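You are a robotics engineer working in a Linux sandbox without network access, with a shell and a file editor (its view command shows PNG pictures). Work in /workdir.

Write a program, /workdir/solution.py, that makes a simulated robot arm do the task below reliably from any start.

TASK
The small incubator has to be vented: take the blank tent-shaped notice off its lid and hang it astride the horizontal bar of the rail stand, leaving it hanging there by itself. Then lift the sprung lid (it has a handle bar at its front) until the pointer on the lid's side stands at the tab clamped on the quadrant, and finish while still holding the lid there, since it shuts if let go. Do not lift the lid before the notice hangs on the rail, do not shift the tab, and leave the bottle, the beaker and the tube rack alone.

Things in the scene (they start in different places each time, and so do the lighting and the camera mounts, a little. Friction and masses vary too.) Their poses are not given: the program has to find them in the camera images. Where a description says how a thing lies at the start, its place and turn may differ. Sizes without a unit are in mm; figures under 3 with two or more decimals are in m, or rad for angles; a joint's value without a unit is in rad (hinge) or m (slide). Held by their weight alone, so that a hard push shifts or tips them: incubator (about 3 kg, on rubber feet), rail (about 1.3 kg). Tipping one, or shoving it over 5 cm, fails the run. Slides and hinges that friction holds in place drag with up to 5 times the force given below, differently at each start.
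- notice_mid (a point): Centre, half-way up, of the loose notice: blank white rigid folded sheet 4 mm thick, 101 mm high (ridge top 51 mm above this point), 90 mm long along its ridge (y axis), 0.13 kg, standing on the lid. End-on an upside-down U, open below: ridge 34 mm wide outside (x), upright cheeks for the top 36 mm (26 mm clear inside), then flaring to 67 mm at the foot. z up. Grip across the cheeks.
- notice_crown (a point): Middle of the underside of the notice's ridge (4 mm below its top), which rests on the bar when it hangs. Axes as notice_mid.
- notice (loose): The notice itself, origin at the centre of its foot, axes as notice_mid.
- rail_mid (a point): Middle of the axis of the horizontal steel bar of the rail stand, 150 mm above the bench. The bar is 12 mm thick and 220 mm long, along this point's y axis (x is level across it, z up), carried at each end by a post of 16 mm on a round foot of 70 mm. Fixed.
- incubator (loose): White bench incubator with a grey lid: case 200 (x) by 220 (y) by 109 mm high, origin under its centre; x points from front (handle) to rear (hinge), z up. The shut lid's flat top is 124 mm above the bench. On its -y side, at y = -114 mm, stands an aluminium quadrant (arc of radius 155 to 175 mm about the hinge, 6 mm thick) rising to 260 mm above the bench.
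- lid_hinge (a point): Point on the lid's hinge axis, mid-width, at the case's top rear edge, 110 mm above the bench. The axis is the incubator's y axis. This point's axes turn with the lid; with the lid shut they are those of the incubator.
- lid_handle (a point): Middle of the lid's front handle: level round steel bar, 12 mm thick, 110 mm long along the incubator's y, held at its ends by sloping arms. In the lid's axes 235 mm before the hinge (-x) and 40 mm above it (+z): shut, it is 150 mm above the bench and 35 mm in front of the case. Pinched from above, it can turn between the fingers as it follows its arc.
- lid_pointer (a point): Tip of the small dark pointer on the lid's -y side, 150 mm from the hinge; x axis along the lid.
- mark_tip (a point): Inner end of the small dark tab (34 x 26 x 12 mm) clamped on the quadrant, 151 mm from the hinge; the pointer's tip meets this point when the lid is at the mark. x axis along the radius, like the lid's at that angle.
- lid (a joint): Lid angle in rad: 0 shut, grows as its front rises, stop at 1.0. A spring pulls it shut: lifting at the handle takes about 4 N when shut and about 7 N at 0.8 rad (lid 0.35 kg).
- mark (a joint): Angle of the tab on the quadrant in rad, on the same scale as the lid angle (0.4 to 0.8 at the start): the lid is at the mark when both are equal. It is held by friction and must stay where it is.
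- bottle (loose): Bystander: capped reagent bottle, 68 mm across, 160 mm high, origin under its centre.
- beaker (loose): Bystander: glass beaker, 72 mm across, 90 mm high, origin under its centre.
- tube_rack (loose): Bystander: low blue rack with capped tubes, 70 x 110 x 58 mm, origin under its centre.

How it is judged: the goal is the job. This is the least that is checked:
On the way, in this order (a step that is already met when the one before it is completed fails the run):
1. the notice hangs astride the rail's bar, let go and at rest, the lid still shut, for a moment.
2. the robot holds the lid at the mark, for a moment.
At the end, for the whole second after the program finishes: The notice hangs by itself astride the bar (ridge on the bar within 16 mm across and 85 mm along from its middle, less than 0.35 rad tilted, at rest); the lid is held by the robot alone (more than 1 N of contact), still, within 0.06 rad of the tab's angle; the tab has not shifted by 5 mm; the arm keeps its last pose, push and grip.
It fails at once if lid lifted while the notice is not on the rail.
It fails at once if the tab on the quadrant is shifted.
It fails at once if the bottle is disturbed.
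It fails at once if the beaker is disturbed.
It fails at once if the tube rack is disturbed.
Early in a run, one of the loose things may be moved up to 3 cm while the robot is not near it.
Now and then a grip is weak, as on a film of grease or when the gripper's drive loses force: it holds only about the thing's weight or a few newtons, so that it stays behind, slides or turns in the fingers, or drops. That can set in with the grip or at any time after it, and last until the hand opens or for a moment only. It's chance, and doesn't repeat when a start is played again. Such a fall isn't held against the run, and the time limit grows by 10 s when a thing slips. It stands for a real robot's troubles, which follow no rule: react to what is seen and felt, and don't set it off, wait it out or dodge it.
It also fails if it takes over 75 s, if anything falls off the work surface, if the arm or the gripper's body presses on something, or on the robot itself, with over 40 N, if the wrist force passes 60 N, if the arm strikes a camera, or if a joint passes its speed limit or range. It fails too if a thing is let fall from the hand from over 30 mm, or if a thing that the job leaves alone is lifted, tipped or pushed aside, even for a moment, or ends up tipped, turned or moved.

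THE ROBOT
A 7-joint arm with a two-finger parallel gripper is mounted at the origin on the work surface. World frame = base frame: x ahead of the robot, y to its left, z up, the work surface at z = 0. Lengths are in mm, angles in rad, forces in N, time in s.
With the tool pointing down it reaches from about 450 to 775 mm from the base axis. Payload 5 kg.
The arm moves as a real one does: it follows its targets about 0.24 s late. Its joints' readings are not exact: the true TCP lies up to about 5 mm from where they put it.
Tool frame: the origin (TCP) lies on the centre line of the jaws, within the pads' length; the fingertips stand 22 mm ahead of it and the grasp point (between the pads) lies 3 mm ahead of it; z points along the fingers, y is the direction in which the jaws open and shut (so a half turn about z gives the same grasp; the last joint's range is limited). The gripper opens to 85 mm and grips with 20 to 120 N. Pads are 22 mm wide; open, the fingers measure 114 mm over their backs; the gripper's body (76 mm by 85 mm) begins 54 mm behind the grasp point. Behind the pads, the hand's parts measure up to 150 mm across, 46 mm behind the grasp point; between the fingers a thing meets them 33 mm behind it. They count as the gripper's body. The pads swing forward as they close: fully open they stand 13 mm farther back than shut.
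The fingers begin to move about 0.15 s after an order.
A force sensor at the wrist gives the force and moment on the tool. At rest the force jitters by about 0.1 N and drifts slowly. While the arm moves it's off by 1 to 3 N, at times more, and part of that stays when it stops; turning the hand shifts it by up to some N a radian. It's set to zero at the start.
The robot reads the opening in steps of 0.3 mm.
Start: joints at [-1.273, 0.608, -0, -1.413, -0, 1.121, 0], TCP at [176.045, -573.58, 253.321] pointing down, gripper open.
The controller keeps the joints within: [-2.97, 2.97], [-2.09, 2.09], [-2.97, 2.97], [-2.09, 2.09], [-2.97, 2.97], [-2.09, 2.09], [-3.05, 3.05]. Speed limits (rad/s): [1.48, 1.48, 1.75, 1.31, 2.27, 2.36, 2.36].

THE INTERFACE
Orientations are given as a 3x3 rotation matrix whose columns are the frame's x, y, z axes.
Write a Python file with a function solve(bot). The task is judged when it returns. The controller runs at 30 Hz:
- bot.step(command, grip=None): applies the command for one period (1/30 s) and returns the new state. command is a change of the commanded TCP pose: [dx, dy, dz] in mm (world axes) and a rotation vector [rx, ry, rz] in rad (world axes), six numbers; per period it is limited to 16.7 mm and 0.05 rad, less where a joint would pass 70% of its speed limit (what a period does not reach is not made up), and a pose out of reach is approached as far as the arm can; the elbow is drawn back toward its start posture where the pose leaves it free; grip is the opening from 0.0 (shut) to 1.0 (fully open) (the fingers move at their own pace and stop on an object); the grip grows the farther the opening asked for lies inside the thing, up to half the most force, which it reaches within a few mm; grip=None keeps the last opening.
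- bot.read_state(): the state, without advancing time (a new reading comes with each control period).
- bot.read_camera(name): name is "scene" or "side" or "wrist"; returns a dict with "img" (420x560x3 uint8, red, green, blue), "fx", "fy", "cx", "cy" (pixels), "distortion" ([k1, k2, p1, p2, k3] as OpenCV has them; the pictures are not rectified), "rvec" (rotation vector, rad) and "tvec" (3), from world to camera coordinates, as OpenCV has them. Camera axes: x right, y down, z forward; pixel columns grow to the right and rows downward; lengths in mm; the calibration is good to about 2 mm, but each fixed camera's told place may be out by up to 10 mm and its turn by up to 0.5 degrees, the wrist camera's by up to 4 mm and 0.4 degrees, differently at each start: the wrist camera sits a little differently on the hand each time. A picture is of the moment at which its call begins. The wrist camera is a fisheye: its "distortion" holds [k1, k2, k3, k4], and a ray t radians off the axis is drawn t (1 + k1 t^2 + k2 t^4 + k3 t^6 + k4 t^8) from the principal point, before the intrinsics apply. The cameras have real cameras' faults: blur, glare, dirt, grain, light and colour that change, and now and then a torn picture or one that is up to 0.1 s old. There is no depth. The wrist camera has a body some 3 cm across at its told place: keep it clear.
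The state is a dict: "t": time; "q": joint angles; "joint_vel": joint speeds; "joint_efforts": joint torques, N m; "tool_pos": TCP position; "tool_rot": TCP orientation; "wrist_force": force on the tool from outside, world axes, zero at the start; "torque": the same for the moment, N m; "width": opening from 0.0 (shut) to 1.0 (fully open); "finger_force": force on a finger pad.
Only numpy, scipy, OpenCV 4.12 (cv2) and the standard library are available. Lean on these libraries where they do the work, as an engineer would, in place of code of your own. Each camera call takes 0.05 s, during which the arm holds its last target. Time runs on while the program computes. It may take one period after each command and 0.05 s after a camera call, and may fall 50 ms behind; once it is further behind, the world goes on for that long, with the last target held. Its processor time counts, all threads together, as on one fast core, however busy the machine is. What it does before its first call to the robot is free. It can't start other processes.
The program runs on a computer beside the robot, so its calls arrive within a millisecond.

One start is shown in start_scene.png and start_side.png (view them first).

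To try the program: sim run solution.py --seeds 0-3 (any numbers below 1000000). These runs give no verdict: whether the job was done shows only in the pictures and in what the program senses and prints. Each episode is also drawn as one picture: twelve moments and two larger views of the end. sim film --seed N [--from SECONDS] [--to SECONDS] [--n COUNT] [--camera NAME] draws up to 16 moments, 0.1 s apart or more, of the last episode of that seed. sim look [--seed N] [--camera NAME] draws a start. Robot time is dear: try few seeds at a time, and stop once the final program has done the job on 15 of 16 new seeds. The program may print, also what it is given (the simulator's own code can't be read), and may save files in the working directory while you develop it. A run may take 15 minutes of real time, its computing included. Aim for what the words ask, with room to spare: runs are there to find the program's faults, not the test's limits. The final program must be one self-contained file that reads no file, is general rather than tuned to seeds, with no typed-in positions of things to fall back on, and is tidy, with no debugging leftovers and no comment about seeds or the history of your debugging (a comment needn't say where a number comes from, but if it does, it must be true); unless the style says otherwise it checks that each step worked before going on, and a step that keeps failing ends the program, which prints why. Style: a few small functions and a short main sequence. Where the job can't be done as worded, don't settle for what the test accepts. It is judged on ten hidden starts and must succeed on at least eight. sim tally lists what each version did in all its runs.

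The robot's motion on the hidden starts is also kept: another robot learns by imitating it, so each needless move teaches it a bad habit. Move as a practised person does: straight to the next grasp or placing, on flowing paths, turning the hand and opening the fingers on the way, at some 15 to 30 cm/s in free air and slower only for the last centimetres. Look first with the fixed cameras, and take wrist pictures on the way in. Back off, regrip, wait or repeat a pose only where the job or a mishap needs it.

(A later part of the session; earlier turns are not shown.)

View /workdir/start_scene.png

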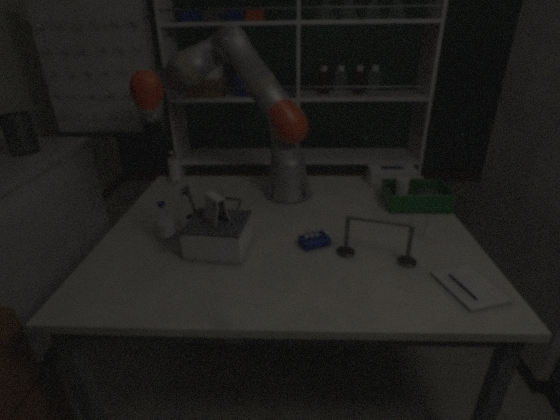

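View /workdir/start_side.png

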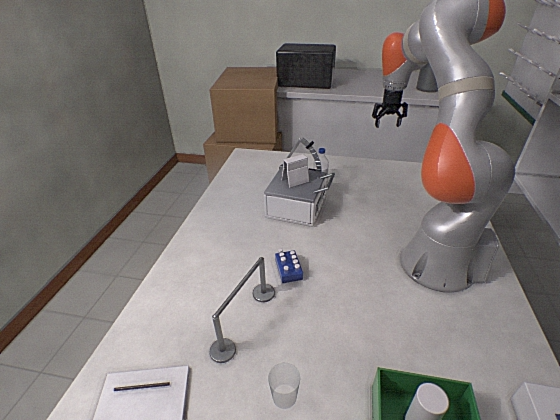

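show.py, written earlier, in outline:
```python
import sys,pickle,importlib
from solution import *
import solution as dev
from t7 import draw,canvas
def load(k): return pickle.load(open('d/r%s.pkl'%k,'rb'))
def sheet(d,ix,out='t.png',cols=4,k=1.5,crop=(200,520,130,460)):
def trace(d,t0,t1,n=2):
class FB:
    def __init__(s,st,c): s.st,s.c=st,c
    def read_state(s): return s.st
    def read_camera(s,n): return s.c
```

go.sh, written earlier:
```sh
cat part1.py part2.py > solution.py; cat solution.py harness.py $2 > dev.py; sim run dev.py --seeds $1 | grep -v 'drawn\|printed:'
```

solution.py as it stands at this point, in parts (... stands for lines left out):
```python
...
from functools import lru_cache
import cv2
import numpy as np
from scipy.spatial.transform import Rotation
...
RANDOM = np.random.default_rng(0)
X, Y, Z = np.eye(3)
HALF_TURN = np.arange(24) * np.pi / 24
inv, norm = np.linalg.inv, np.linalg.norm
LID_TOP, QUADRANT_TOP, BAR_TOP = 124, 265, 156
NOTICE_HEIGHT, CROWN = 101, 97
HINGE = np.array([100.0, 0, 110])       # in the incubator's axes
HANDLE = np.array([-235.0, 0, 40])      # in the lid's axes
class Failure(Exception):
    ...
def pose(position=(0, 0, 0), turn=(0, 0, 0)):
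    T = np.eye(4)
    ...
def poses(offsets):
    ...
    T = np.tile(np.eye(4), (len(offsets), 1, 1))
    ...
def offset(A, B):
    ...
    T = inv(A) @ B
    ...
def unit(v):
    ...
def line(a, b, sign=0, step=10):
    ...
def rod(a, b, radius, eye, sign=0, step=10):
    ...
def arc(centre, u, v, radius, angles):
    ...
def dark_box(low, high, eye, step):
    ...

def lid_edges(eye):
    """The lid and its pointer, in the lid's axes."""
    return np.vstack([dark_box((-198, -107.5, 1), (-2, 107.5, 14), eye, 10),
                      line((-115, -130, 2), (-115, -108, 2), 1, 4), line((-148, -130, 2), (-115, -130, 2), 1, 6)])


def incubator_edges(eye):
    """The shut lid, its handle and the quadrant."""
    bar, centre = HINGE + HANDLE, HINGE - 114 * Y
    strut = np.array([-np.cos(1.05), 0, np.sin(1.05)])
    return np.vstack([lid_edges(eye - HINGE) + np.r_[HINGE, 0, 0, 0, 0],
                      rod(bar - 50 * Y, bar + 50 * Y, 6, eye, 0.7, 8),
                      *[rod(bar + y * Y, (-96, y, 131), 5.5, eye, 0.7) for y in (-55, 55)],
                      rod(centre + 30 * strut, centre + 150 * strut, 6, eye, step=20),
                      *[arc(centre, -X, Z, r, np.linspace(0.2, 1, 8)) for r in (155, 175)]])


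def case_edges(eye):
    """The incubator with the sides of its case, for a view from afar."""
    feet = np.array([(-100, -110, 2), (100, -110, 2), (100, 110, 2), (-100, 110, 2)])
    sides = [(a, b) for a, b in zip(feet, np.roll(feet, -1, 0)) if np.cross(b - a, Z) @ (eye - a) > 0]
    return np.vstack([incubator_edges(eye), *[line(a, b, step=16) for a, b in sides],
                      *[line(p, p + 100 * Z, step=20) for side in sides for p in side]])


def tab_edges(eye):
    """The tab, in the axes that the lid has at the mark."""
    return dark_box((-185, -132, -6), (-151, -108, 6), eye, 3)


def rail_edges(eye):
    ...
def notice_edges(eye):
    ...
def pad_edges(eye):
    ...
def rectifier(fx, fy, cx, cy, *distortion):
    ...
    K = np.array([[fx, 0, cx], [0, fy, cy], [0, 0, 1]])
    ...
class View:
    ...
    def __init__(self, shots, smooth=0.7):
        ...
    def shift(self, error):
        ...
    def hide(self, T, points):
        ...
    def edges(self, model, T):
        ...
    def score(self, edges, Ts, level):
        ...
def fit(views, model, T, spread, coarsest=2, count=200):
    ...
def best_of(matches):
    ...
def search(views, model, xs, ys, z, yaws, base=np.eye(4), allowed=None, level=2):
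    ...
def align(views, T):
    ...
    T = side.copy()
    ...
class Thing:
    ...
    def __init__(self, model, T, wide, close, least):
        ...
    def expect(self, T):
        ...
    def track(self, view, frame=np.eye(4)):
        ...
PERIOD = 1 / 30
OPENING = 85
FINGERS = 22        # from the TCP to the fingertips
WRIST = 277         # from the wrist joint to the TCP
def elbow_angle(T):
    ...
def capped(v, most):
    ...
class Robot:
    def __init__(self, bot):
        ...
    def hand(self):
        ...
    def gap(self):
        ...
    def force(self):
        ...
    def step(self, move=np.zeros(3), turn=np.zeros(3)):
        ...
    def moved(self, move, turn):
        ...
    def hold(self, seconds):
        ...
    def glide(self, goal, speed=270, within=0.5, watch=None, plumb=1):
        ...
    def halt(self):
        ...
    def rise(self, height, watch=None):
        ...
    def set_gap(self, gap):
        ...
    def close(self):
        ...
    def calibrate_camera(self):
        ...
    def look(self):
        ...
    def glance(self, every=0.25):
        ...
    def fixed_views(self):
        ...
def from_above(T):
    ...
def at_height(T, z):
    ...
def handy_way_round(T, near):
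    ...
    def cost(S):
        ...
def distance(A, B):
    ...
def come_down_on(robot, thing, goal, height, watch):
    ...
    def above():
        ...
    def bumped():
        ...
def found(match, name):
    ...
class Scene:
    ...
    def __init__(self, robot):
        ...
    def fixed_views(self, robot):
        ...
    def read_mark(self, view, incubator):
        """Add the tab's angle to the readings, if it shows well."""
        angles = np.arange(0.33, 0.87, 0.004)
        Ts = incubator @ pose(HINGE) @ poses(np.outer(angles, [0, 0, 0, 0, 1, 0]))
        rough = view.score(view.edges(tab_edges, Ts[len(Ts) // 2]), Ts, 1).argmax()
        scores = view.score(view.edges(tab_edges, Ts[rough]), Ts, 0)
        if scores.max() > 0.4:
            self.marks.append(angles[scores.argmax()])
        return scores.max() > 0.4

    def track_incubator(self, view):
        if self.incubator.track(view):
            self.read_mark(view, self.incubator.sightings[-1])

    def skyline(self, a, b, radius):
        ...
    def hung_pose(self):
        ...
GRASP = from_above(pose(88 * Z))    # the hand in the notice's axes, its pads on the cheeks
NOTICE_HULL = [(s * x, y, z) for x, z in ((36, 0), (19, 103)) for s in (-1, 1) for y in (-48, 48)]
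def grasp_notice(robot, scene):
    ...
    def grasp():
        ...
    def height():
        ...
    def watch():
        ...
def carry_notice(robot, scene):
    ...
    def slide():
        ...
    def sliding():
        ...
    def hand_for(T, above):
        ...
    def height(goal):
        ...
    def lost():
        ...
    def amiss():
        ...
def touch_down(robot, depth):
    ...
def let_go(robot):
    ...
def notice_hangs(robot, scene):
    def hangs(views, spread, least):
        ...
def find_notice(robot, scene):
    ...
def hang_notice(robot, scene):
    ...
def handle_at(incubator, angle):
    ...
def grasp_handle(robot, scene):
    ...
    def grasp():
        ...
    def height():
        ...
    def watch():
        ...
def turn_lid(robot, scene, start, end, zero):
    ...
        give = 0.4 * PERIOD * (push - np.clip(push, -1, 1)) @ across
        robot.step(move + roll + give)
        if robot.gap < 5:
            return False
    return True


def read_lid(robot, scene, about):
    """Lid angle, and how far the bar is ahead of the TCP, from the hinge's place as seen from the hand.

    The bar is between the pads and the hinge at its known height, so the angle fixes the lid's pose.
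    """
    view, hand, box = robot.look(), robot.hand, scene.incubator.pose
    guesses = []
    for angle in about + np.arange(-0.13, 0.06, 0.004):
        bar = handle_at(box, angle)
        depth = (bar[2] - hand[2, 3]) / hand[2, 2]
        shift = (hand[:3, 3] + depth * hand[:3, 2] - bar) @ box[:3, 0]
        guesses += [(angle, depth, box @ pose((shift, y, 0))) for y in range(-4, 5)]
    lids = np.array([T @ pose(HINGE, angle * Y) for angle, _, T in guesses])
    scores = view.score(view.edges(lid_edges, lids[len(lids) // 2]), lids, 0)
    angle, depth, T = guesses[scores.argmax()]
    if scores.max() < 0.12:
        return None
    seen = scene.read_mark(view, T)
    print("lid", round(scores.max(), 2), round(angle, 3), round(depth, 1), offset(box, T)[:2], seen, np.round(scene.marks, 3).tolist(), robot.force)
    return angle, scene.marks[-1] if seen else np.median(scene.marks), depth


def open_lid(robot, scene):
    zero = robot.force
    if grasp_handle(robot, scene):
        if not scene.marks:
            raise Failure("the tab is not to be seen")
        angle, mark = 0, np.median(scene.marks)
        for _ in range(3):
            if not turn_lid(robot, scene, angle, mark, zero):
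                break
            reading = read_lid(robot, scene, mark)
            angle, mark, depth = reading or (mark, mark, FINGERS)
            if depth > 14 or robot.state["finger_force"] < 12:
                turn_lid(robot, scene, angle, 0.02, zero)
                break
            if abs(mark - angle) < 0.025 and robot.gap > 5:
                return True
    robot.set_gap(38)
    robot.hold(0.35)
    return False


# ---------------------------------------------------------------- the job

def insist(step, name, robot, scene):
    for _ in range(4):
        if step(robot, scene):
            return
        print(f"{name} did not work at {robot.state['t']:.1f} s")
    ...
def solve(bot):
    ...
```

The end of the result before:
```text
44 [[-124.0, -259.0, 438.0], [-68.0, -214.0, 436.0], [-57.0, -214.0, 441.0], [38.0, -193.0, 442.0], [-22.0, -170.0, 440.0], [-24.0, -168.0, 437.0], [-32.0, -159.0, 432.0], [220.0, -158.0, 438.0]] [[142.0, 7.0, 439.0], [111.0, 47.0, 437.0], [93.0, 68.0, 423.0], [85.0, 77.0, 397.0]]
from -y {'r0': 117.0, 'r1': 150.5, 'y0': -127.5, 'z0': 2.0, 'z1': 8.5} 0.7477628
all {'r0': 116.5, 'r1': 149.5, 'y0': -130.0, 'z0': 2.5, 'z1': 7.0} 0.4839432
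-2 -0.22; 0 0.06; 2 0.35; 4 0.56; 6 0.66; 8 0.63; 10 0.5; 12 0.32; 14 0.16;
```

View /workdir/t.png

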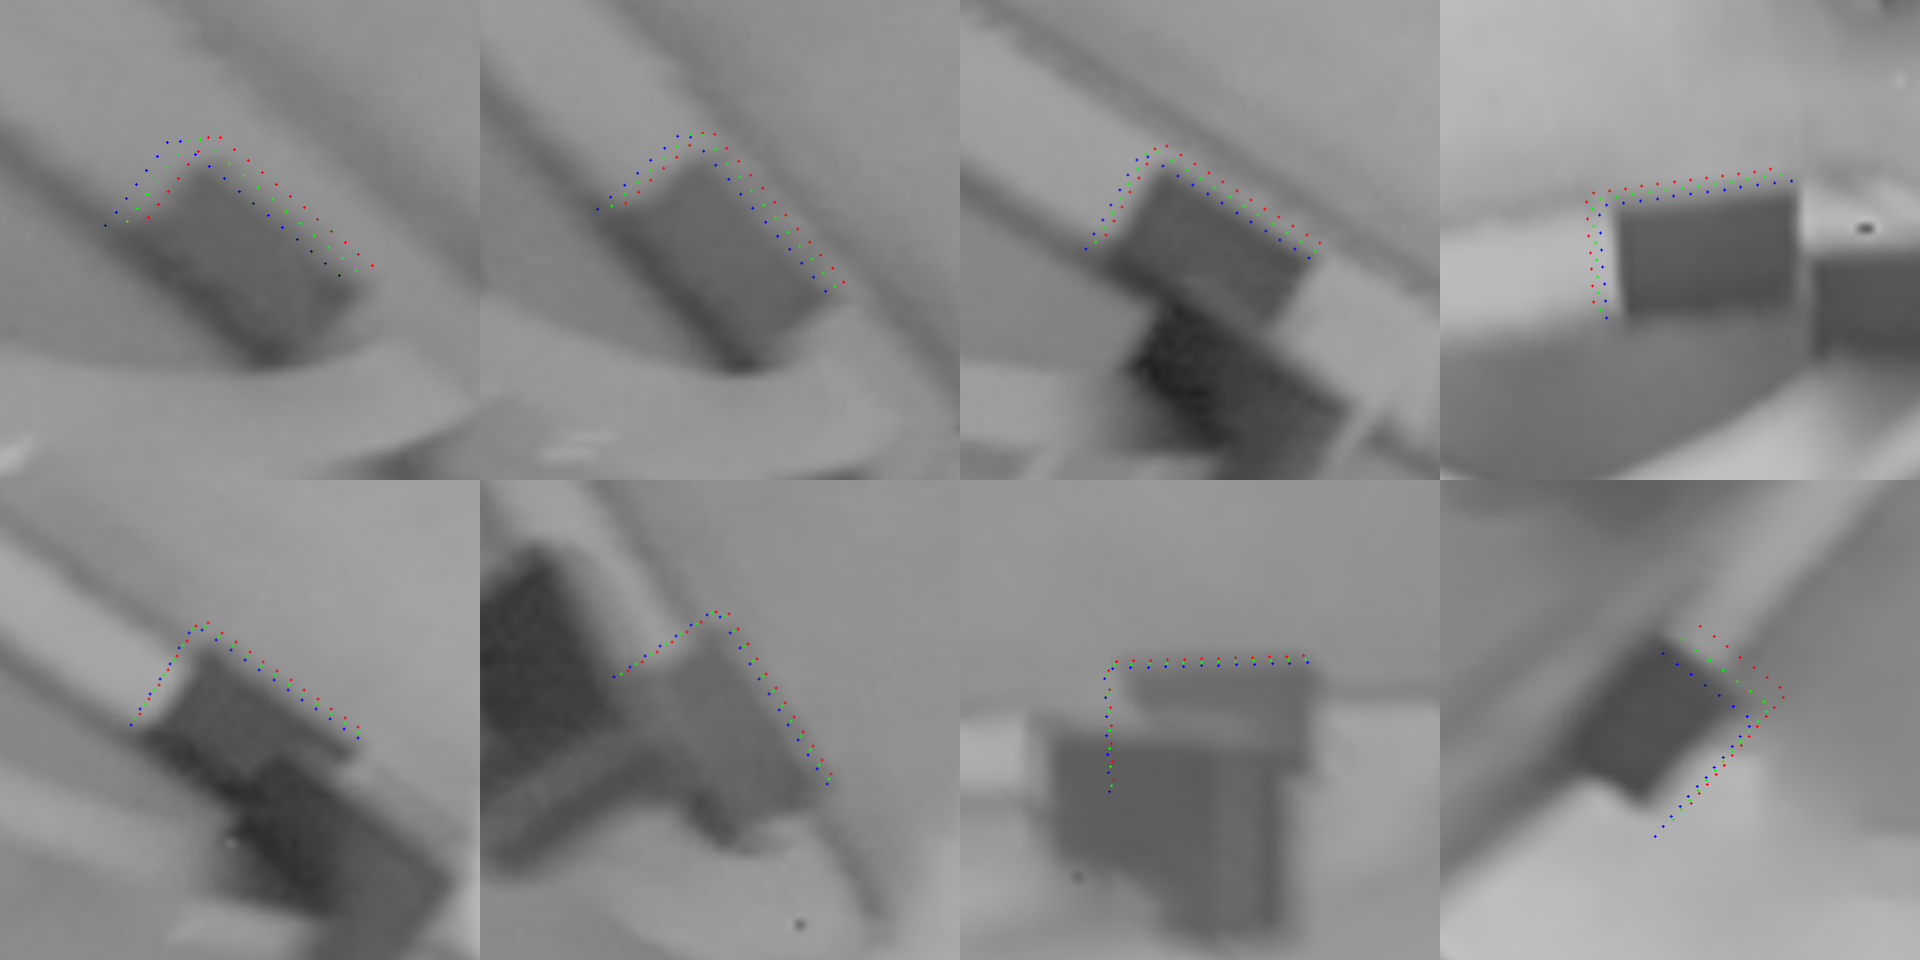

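```bash
cd /workdir; cat solution.py > probe3.py; cat >> probe3.py <<'E'
def solve(bot):
    import pickle
    r=Robot(bot); r.calibrate_camera(); sc=Scene(r); I=sc.incubator.pose; out=[]
    r.set_gap(10)
    for p,t in (((-60,-215,215),.6),((-60,-200,150),.95),((-70,-195,120),1.15)):
        G=I@pose(p,t*X)@pose(turn=np.pi*X)
        r.glide(lambda:G); r.hold(.6)
        out.append((r.state,[bot.read_camera('wrist') for _ in range(3)]))
    pickle.dump((out,I,r.mount_error),open('d/side.pkl','wb'))
E
sim run probe3.py --seeds 3 | head -3; cat > t12.py <<'E'
from show import *
np.set_printoptions(precision=3,suppress=True,linewidth=170)
out,I,o=pickle.load(open('d/side.pkl','rb'));T=[];VV=[]
for s,c in out:
    v=View(c);v.shift(s['tool_rot']@o);VV.append(v)
sc,I=fit(VV[:2],case_edges,I,(4,4,2,0,0,.02));print(sc)
for v in VV:
    sc,J=fit([v],case_edges,I,(1,1,1,0,0,.003),1);H=J@pose(HINGE);print(sc,offset(I,J),inv(J)@v.eye)
    sc,P=fit([v],tab_edges,H@pose(turn=.565*Y)@pose(),(1,0,8,0,.05,0),1);print('tab',sc,offset(H,P),(inv(P)@H)[:3,3])
    k=5;v.grey=v.grey**.7;im=canvas(v,k)
    for z,col in((0,(0,0,255)),(7,(0,255,0)),(14,(255,0,0))): draw(v,lambda e:line((-160,-128,z),(-105,-128,z),0,3),H,im,k,col)
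    draw(v,case_edges,J,im,k,(255,0,255));draw(v,tab_edges,P,im,k,(0,255,255))
    p=v.P@H@[-130,-120,45,1];T.append(cv2.getRectSubPix(im,(1000,660),tuple(p[:2]/p[2]*k)))
cv2.imwrite('t.png',np.vstack(T))
E
python3 t12.py
```

View /workdir/t.png

```text
seed 3: ran (7.39 s, 0.47 s of it while the program computed)
  peaks (forces smoothed over 0.04 s; joint_speed as a share of its limit): {'wrist_N': 2.05, 'joint_speed': 0.46}
seed 3 drawn, picture: /workdir/pics/film_21_3.png
0.3123117
0.42877963 [-0.188 -0.722  0.76   0.     0.     0.002] [  22.167 -286.529  309.9      1.   ]
tab 0.63891745 [ 8.042  0.    13.397  0.     0.479 -0.   ] [ -0.965   0.    -15.596]
0.23027681 [ 0.554  0.391 -0.259  0.     0.    -0.009] [  24.927 -298.932  215.087    1.   ]
tab 0.51039004 [ 5.803  0.    10.493  0.     0.492 -0.   ] [ -0.155   0.    -11.989]
0.21830748 [-1.545 -1.12  -3.     0.     0.     0.009] [  11.761 -302.61   166.358    1.   ]
tab 0.4828437 [-0.618  0.     0.408  0.     0.558  0.   ] [ 0.74  0.   -0.02]
```

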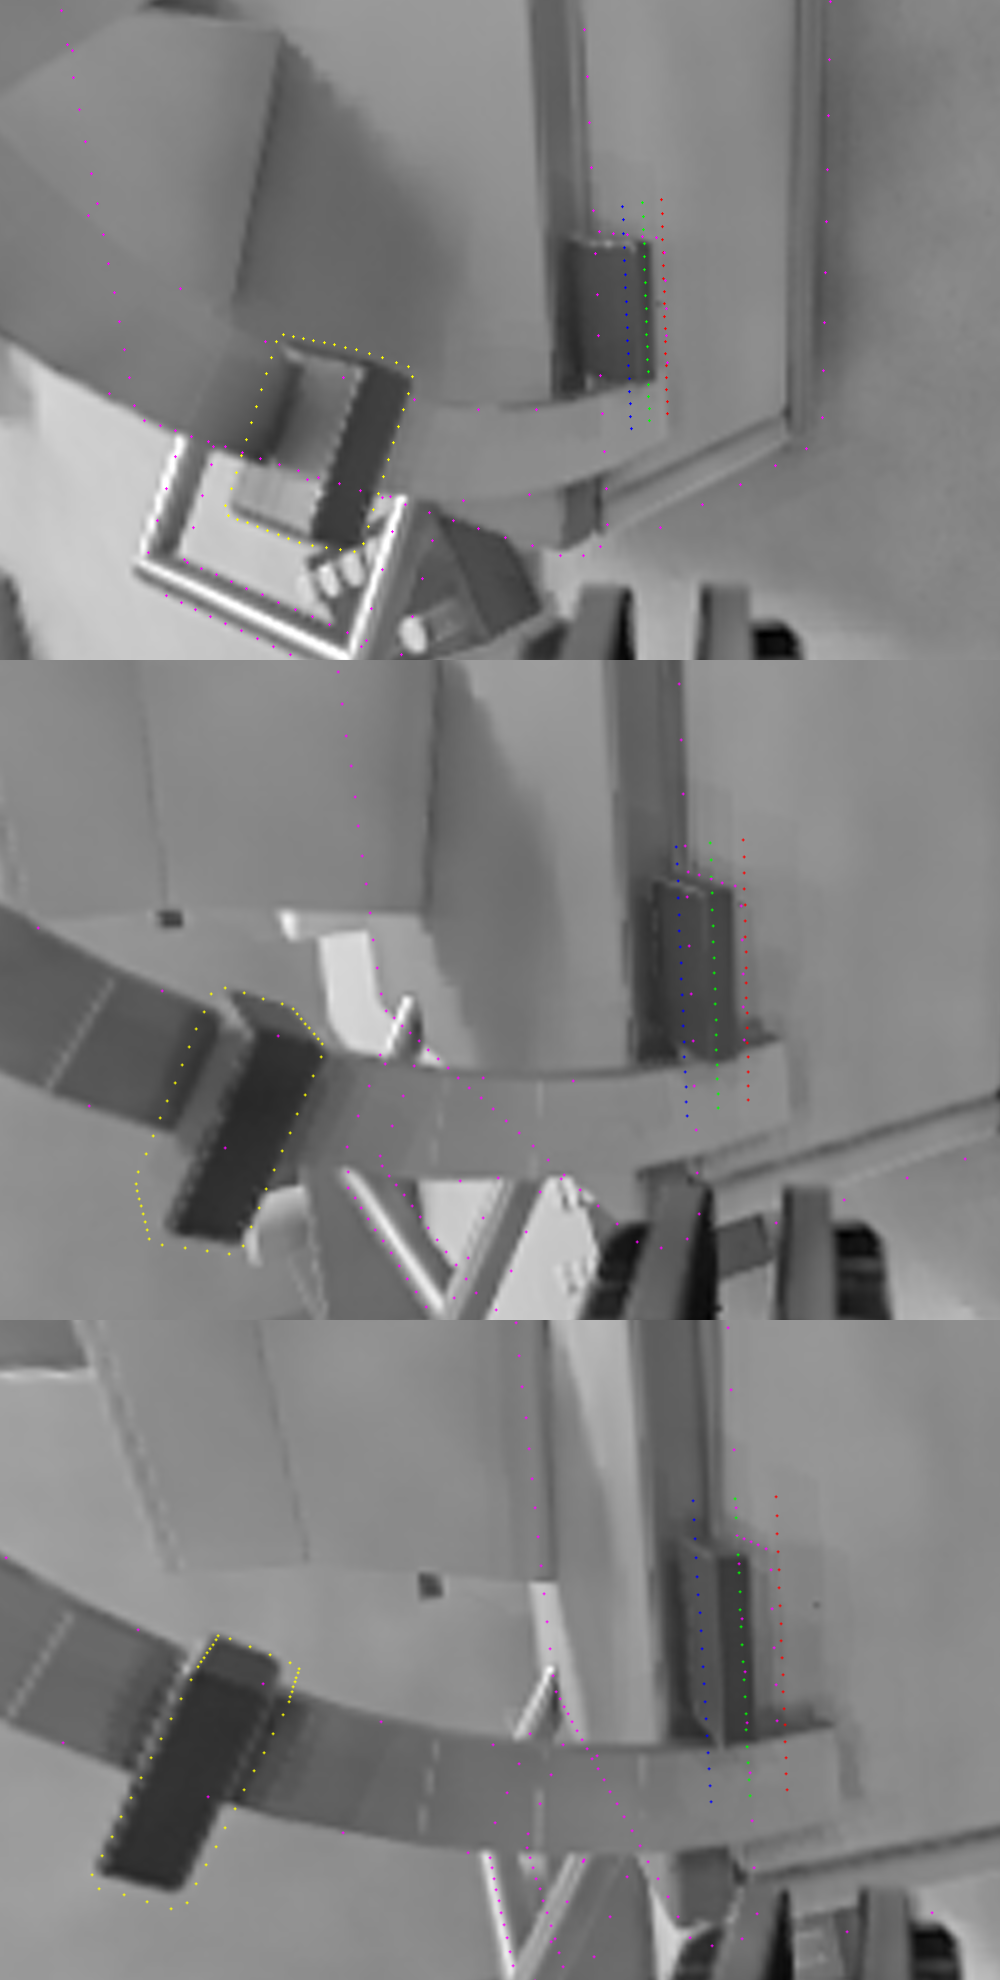

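```bash
cd /workdir; python3 - <<'E'
s=open('part1.py').read()
s=s.replace("line((-115, -130, 2), (-115, -108, 2), 1, 4), line((-148, -130, 2), (-115, -130, 2), 1, 6)])","line((-116, -128, 10), (-116, -110, 10), 1, 4), line((-146, -128, 8), (-116, -128, 8), 1, 6)])")
s=s.replace('''"""The tab, in the axes that the lid has at the mark."""
    return dark_box((-185, -132, -6), (-151, -108, 6), eye, 3)''','''"""The tab, in the axes that the lid has at the mark: like the pointer, it is centred 7 mm above the hinge."""
    return dark_box((-185, -132, 1), (-151, -108, 13), eye, 3)''')
open('part1.py','w').write(s)
s=open('part2.py').read()
s=s.replace("guesses += [(angle, depth, box @ pose((shift, y, 0))) for y in range(-4, 5)]","guesses.append((angle, depth, box @ pose(shift * X)))")
open('part2.py','w').write(s)
E
cat part1.py part2.py > solution.py; cat > t13.py <<'E'
from show import *
np.set_printoptions(precision=3,suppress=True,linewidth=170)
W=[];T=[]
for key,a in ((28410,.68),(12509,.82),(18051,.48),(48982,.46)):
    d=load(key);F=[f for f in d['fits'] if f[1]=='incubator_edges' and f[2]>.3]
    sc=Scene.__new__(Scene);sc.marks=[]
    for i in sorted({f[0] for f in F}):
        r,v=replay(d,i);s,I=fit([v],incubator_edges,max([f for f in F if f[0]==i],key=lambda f:f[2])[3],(1,1,1,0,0,.005),1)
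        if sc.read_mark(v,I): W.append((v,I@pose(HINGE,sc.marks[-1]*Y),1))
    sc.incubator=Thing(incubator_edges,I,0,0,0)
    r,v=replay(d,-1);an,m,dep=read_lid(r,sc,a);W.append((v,I@pose(X)@pose(HINGE,m*Y),3))
    v.grey=v.grey**.7;im=canvas(v,3);draw(v,lid_edges,I@pose(X)@pose(HINGE,an*Y),im,3);draw(v,tab_edges,W[-1][1],im,3,(0,255,255));T.append(im[120*3:270*3,160*3:460*3])
cv2.imwrite('t.png',np.vstack([np.hstack(T[:2]),np.hstack(T[2:])]))
B=dict(r0=151,r1=185,y0=-132,y1=-108,t=6)
A=np.array([pose(turn=a*Y) for a in np.arange(-.03,.031,.004)])
for it in range(3):
    for k in B:
        c=B[k]+.5*np.arange(-6,7)
        def m(g): return lambda e:dark_box((-g['r1'],g['y0'],7-g['t']),(-g['r0'],g['y1'],7+g['t']),e,3)
        S=[np.mean([w*v.score(v.edges(m({**B,k:x}),T),T@A,0).max() for v,T,w in W]) for x in c];B[k]=float(c[np.argmax(S)])
    print(B,max(S))
E
python3 t13.py
```

View /workdir/t.png

```text
lid 0.3 0.67 2.6 [0.905 0.   ] True [0.626, 0.642, 0.638, 0.63, 0.63, 0.646, 0.646, 0.646, 0.654] [-6.084  1.948 -3.112]
lid 0.17 0.806 4.4 [1.249 0.   ] True [0.774, 0.77, 0.774, 0.77, 0.77, 0.782, 0.782, 0.79] [-6.266 -3.95  -6.065]
lid 0.2 0.474 1.2 [1.069 0.   ] False [0.398, 0.49, 0.41, 0.426, 0.47, 0.426, 0.446, 0.454, 0.45] [-3.53   3.586 -6.009]
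lid 0.23 0.446 2.1 [0.788 0.   ] True [0.442, 0.426, 0.378, 0.354, 0.402, 0.426, 0.422, 0.422, 0.426] [-3.607  0.331 -5.853]
{'r0': 153.5, 'r1': 184.5, 'y0': -131.5, 'y1': -108.5, 't': 5.5} 0.7343451
{'r0': 154.5, 'r1': 184.5, 'y0': -132.0, 'y1': -108.5, 't': 5.0} 0.7419455
{'r0': 153.5, 'r1': 184.5, 'y0': -132.0, 'y1': -108.5, 't': 5.0} 0.7477756
```

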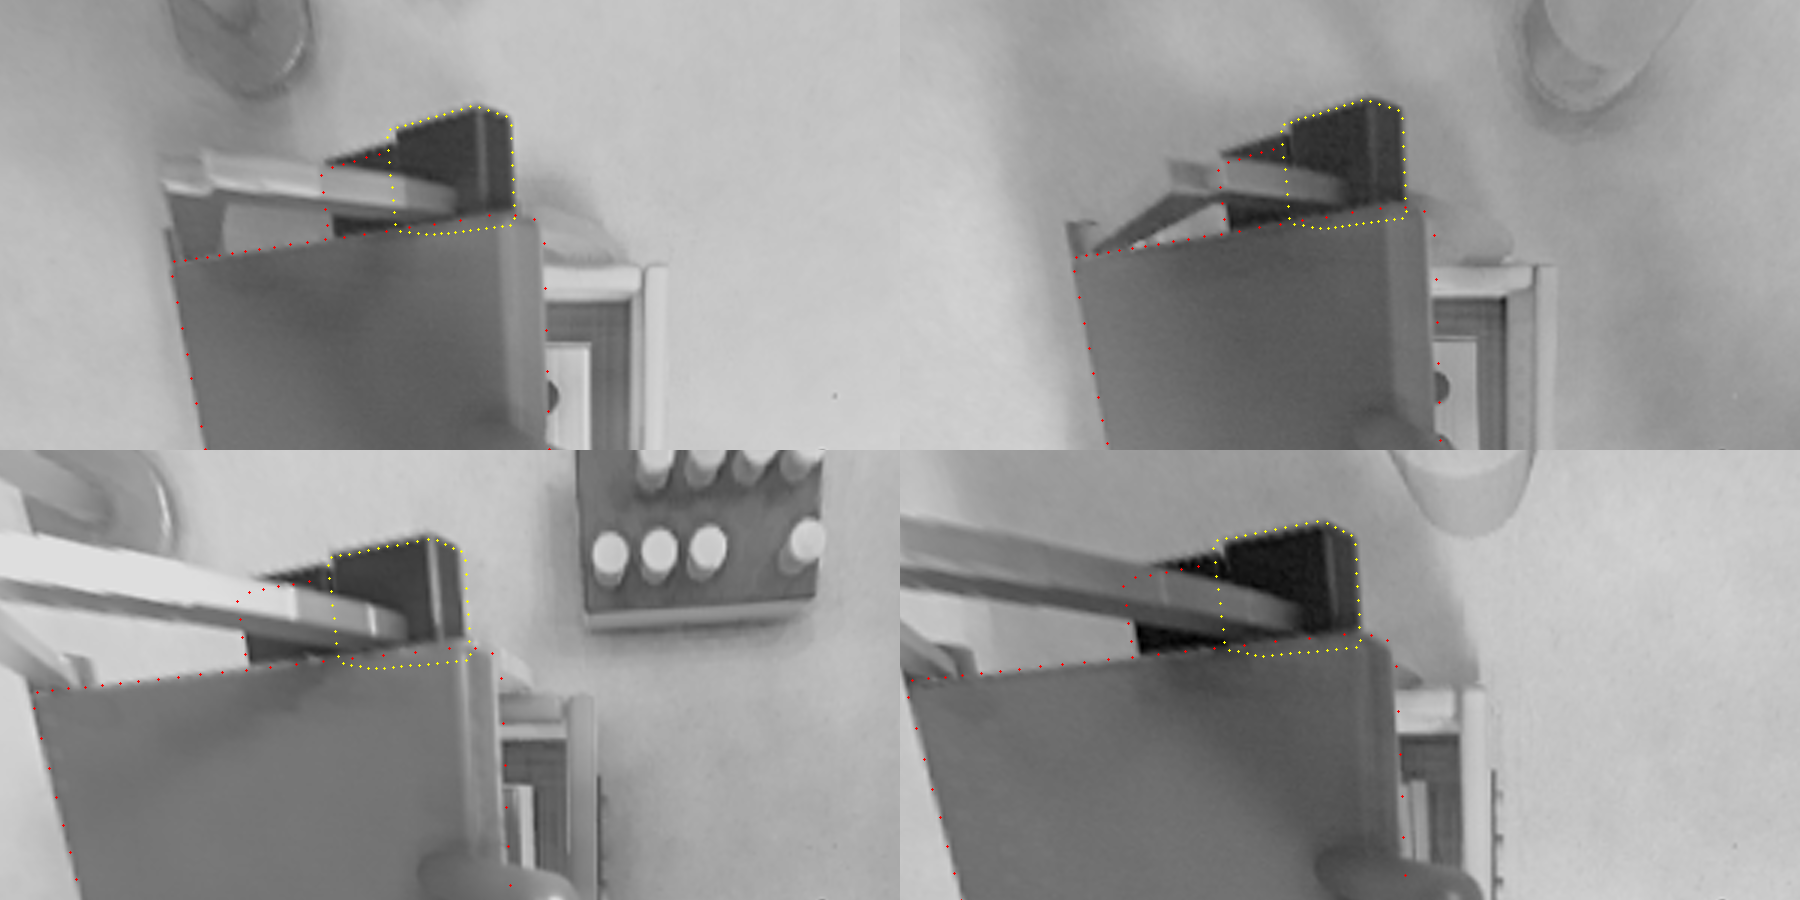

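```bash
cd /workdir; python3 - <<'E'
s=open('part1.py').read()
s=s.replace("centred 7 mm above the hinge","centred 6.5 mm above the hinge").replace("(-185, -132, 1), (-151, -108, 13)","(-184.5, -132, 1), (-153, -108.5, 12)").replace("line((-116, -128, 10), (-116, -110, 10), 1, 4), line((-146, -128, 8), (-116, -128, 8), 1, 6)","line((-117, -129, 9), (-117, -110, 9), 1, 4), line((-146, -129, 8), (-117, -129, 8), 1, 6)")
open('part1.py','w').write(s)
s=open('part2.py').read()
a=s.index("def read_lid");b=s.index("# ---------------------------------------------------------------- the job")
s=s[:a]+'''def read_lid(robot, scene, about):
    """The held lid's angle and how far its bar is ahead of the TCP. Reads the tab again, too.

    The bar is on the hand's centre line, so each angle puts the hinge in another place. The angle
    is the one that the picture bears out or, failing that, the one that leaves the hinge where it was.
    """
    view, hand, box = robot.look(), robot.hand, scene.incubator.pose
    angles = about + np.arange(-0.13, 0.06, 0.003)
    bars = np.array([handle_at(box, angle) for angle in angles])
    depths = (bars[:, 2] - hand[2, 3]) / hand[2, 2]
    shifts = (hand[:3, 3] + np.outer(depths, hand[:3, 2]) - bars) @ box[:3, 0]
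    lids = np.array([box @ pose(HINGE + shift * X, angle * Y) for shift, angle in zip(shifts, angles)])
    scores = view.score(view.edges(lid_edges, lids[len(lids) // 2]), lids, 0)
    best = scores.argmax() if scores.max() > 0.14 else abs(shifts).argmin()
    scene.read_mark(view, box @ pose(shifts[best] * X))
    return angles[best], depths[best]


def open_lid(robot, scene):
    zero = robot.force
    if grasp_handle(robot, scene):
        angle = 0
        for _ in range(3):
            if not turn_lid(robot, scene, angle, scene.mark, zero):
                break
            angle, depth = read_lid(robot, scene, scene.mark)
            if depth > 14 or robot.state["finger_force"] < 12:
                print("the handle is slipping: lowering the lid for a new grip")
                turn_lid(robot, scene, angle, 0.02, zero)
                break
            if abs(scene.mark - angle) < 0.025:
                return True
    robot.set_gap(38)
    robot.hold(0.35)
    return False


'''+s[b:]
s=s.replace('''            self.marks.append(angles[scores.argmax()])
        return scores.max() > 0.4
''','''            self.marks.append(angles[scores.argmax()])

    @property
    def mark(self):
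        if not self.marks:
            raise Failure("the tab is not to be seen")
        return np.median(self.marks[-5:])
''').replace("np.arange(0.33, 0.87, 0.004)","np.arange(0.34, 0.86, 0.004)")
open('part2.py','w').write(s)
E
cat >> harness.py <<'E'
_rl=read_lid
def read_lid(robot,scene,about):
    n=len(scene.marks);a,d=_rl(robot,scene,about);print('lid t%.1f %.3f depth %.1f mark %.3f'%(robot.state['t'],a,d,scene.mark),'seen' if len(scene.marks)>n else 'unseen',np.round(scene.marks[:1]+scene.marks[-5:],3).tolist(),robot.force);return a,d
_gn=grasp_notice
def grasp_notice(robot,scene):
    N=scene.notice.pose;I=scene.incubator.pose;r=_gn(robot,scene);print('grasp',r,'moved',(scene.notice.pose-N)[:3,3].round(),(scene.incubator.pose-I)[:3,3].round(),'on lid',(inv(scene.incubator.pose)@scene.notice.pose)[:3,3].round(),len(scene.notice.sightings));return r
_cn=carry_notice
def carry_notice(robot,scene):
    R=scene.rail.pose;r=_cn(robot,scene);print('carry',r,'rail',offset(R,scene.rail.pose),len(scene.rail.sightings));return r
E
sed -i "s/print('closed t%.1f gap %.1f'%(s.state\['t'\],g),s.force,.*;return g/print('closed t%.1f gap %.1f'%(s.state['t'],g),s.force,'lag %.1f'%norm(offset(s.target,s.hand)[:3]),'q4,7',s.state['q'][[3,6]]);return g/" harness.py
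sh go.sh 6-13
```

```text
seed 6: ran (21.01 s, 0.54 s of it while the program computed)
  peaks (forces smoothed over 0.04 s; joint_speed as a share of its limit): {'wrist_N': 20.6, 'joint_speed': 0.28}
    closed t7.6 gap 33.0 [-1.34 -0.74  8.06] lag 0.6 q4,7 [-1.23  1.69]
    grasp True moved [ 0.  2. -0.] [ 1. -2. -6.] on lid [ 31. -33. 130.] 9
    touch True after 0.3 mm 0.43 s [-4.29  0.46 18.82]
    carry True rail [21.67  0.96 -5.61  0.    0.    0.01] 8
    hangs True [(0.37, [-0.42, -0.11, 4.25, 0.0, 0.01, 0.0])]
    closed t16.6 gap 10.1 [-5.16 -0.48  5.22] lag 0.4 q4,7 [-1.75  2.15]
    lid t18.7 0.579 depth 1.5 mark 0.600 seen [0.6, 0.528, 0.604, 0.6, 0.588, 0.6] [-4.55  0.15 -5.46]
    done: the notice hangs on the rail and the lid is held at the mark
    log 23621
seed 7: ran (19.07 s, 0.57 s of it while the program computed)
  peaks (forces smoothed over 0.04 s; joint_speed as a share of its limit): {'wrist_N': 11.61, 'joint_speed': 0.45}
    closed t4.8 gap 33.0 [-3.27  1.42  8.2 ] lag 0.5 q4,7 [-1.43 -0.34]
    grasp True moved [ -3. -10.   0.] [  0. -12.  -3.] on lid [-10.  -1. 127.] 6
    touch True after 6.3 mm 1.13 s [-2.09 -1.17 10.53]
    carry True rail [-14.46 -17.94  -3.05   0.     0.    -0.  ] 6
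    hangs True [(0.34, [-0.58, -0.31, -2.62, 0.0, 0.01, -0.01])]
    closed t15.0 gap 10.3 [ 0.48 -0.55  2.9 ] lag 0.4 q4,7 [-1.87  1.28]
    lid t16.7 0.396 depth -0.9 mark 0.420 seen [0.416, 0.396, 0.42, 0.42, 0.4, 0.428] [ 1.62  0.12 -9.61]
    done: the notice hangs on the rail and the lid is held at the mark
    log 35521
seed 8: ran (21.71 s, 0.59 s of it while the program computed)
  peaks (forces smoothed over 0.04 s; joint_speed as a share of its limit): {'wrist_N': 13.9, 'joint_speed': 0.33}
    closed t6.6 gap 33.3 [-2.31 -0.23  9.6 ] lag 0.5 q4,7 [-1.49  1.87]
    grasp True moved [ 0.  5. -3.] [-0.  5. -4.] on lid [ 28.  18. 125.] 5
    touch True after 5.4 mm 1.03 s [-2.89  2.08 12.26]
    carry True rail [14.83 -4.98 -3.62  0.    0.    0.01] 7
    hangs True [(0.27, [0.05, -2.85, -1.98, 0.0, 0.0, 0.0])]
    closed t17.4 gap 10.3 [-2.04  0.15  4.06] lag 0.3 q4,7 [-1.95  1.82]
    lid t19.4 0.502 depth 0.8 mark 0.516 seen [0.516, 0.512, 0.512, 0.516, 0.516, 0.516] [-2.16  2.45 -6.88]
    done: the notice hangs on the rail and the lid is held at the mark
    log 49337
seed 9: ran (20.12 s, 0.57 s of it while the program computed)
  peaks (forces smoothed over 0.04 s; joint_speed as a share of its limit): {'wrist_N': 17.88, 'joint_speed': 0.29}
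    closed t4.4 gap 33.3 [-2.03  1.    8.7 ] lag 0.5 q4,7 [-1.4   0.87]
    grasp True moved [ -2. -16.  -6.] [ -7. -16.  -2.] on lid [ 11.  29. 120.] 4
    touch True after 3.9 mm 0.83 s [-4.32 -1.97 14.81]
    carry True rail [ 20.7  -15.    -1.68   0.     0.    -0.01] 6
    hangs True [(0.31, [-0.28, -0.44, -0.39, 0.0, 0.0, -0.01])]
    closed t15.2 gap 10.1 [0.78 0.47 3.11] lag 0.3 q4,7 [-1.76  0.74]
    lid t17.8 0.774 depth 1.9 mark 0.784 seen [0.768, 0.784, 0.784, 0.784, 0.816, 0.792] [-6.22 -1.74 -6.81]
    done: the notice hangs on the rail and the lid is held at the mark
    log 23405
seed 10: ran (31.18 s, 0.58 s of it while the program computed)
  peaks (forces smoothed over 0.04 s; joint_speed as a share of its limit): {'wrist_N': 16.45, 'joint_speed': 0.32}
    closed t6.8 gap 33.3 [-1.2  -2.04  9.45] lag 0.7 q4,7 [-1.1   0.46]
    grasp True moved [  1. -11.  -6.] [  1. -13.  -1.] on lid [ 37.  11. 119.] 6
    the notice is not safe in the hand or on its way: standing it back
    carry False rail [ 0.    0.   -1.48  0.    0.   -0.  ] 0
    hanging the notice did not work at 13.0 s
    closed t15.2 gap 33.3 [-0.7  -1.33  7.03] lag 0.5 q4,7 [-1.09  0.45]
    grasp True moved [ 1. -0.  3.] [-0.  0. -1.] on lid [ 38.  14. 125.] 5
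    touch True after 3.8 mm 0.83 s [-2.96  1.43 14.44]
    carry True rail [ -5.08 -33.    -1.09   0.     0.     0.  ] 8
    hangs True [(0.39, [-0.27, -1.02, 1.25, 0.0, 0.0, -0.01])]
    closed t26.3 gap 10.1 [-4.92 -0.03  4.7 ] lag 0.4 q4,7 [-1.66  2.36]
    lid t28.8 0.760 depth 2.8 mark 0.776 seen [0.776, 0.776, 0.776, 0.772, 0.772, 0.78] [-7.18  0.04 -4.19]
    done: the notice hangs on the rail and the lid is held at the mark
    log 17917
seed 11: ran (25.02 s, 0.57 s of it while the program computed)
  peaks (forces smoothed over 0.04 s; joint_speed as a share of its limit): {'wrist_N': 24.43, 'joint_speed': 0.32}
    closed t7.1 gap 33.0 [-1.5   1.57  5.07] lag 0.5 q4,7 [-1.4   2.08]
    grasp True moved [-14. -28.  -1.] [-5.  6. -4.] on lid [ 48. -63. 127.] 6
    the notice is not safe in the hand or on its way: standing it back
    carry False rail [-27.11  28.71  -4.06   0.     0.     0.02] 2
    hanging the notice did not work at 8.9 s
    closed t11.6 gap 33.3 [-2.06 -0.8   9.39] lag 0.7 q4,7 [-1.34  1.96]
    grasp True moved [ 8. 34.  4.] [-0. -0. -0.] on lid [ 47. -27. 126.] 7
    touch True after 5.6 mm 1.07 s [-5.89  0.45 21.4 ]
    carry True rail [-0.54 -4.93 -0.01  0.    0.    0.01] 15
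    hangs True [(0.26, [0.49, -1.33, -0.27, -0.0, -0.0, -0.0])]
    closed t20.6 gap 10.3 [-5.16  0.43  4.84] lag 0.4 q4,7 [-1.81  2.4 ]
    lid t22.7 0.579 depth 1.6 mark 0.596 seen [0.588, 0.592, 0.6, 0.596, 0.588, 0.596] [-4.05  2.18 -7.94]
    done: the notice hangs on the rail and the lid is held at the mark
    log 48254
seed 12: ran (19.66 s, 0.57 s of it while the program computed)
  peaks (forces smoothed over 0.04 s; joint_speed as a share of its limit): {'wrist_N': 14.01, 'joint_speed': 0.46}
    closed t4.4 gap 33.0 [-1.34  0.26  8.02] lag 0.5 q4,7 [-1.32 -0.23]
    grasp True moved [-9. -5.  1.] [-6. -7. -3.] on lid [ 12.  35. 128.] 6
    touch True after 4.1 mm 0.87 s [-3.23 -1.53 12.46]
    carry True rail [-27.66   6.6   -2.67   0.     0.     0.  ] 6
    hangs True [(0.28, [-0.01, -1.67, -0.08, -0.0, 0.0, -0.01])]
    closed t14.8 gap 10.1 [-4.17  1.22  4.5 ] lag 0.4 q4,7 [-1.79  1.06]
    lid t17.3 0.735 depth 2.1 mark 0.748 seen [0.736, 0.748, 0.748, 0.744, 0.748, 0.744] [-8.53  2.24 -3.26]
    done: the notice hangs on the rail and the lid is held at the mark
    log 57635
seed 13: ran (17.52 s, 0.53 s of it while the program computed)
  peaks (forces smoothed over 0.04 s; joint_speed as a share of its limit): {'wrist_N': 14.68, 'joint_speed': 0.45}
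    closed t5.3 gap 33.3 [-0.98  2.32 10.74] lag 0.6 q4,7 [-1.42  2.36]
    grasp True moved [ 2. -5. -2.] [ 3. -5. -4.] on lid [ 21. -10. 125.] 5
    touch True after 3.8 mm 0.83 s [-3.3  -0.32 12.45]
    carry True rail [  8.65 -30.66  -3.53   0.     0.    -0.01] 6
    hangs True [(0.29, [-0.3, -0.33, 0.98, 0.0, 0.01, -0.01])]
    closed t13.0 gap 10.3 [3.85 0.74 3.01] lag 0.4 q4,7 [-1.94  1.45]
    lid t15.2 0.608 depth -0.0 mark 0.612 seen [0.612, 0.608, 0.612, 0.612, 0.608, 0.616] [-3.63  0.27 -7.52]
    done: the notice hangs on the rail and the lid is held at the mark
    log 24796
8 run
```

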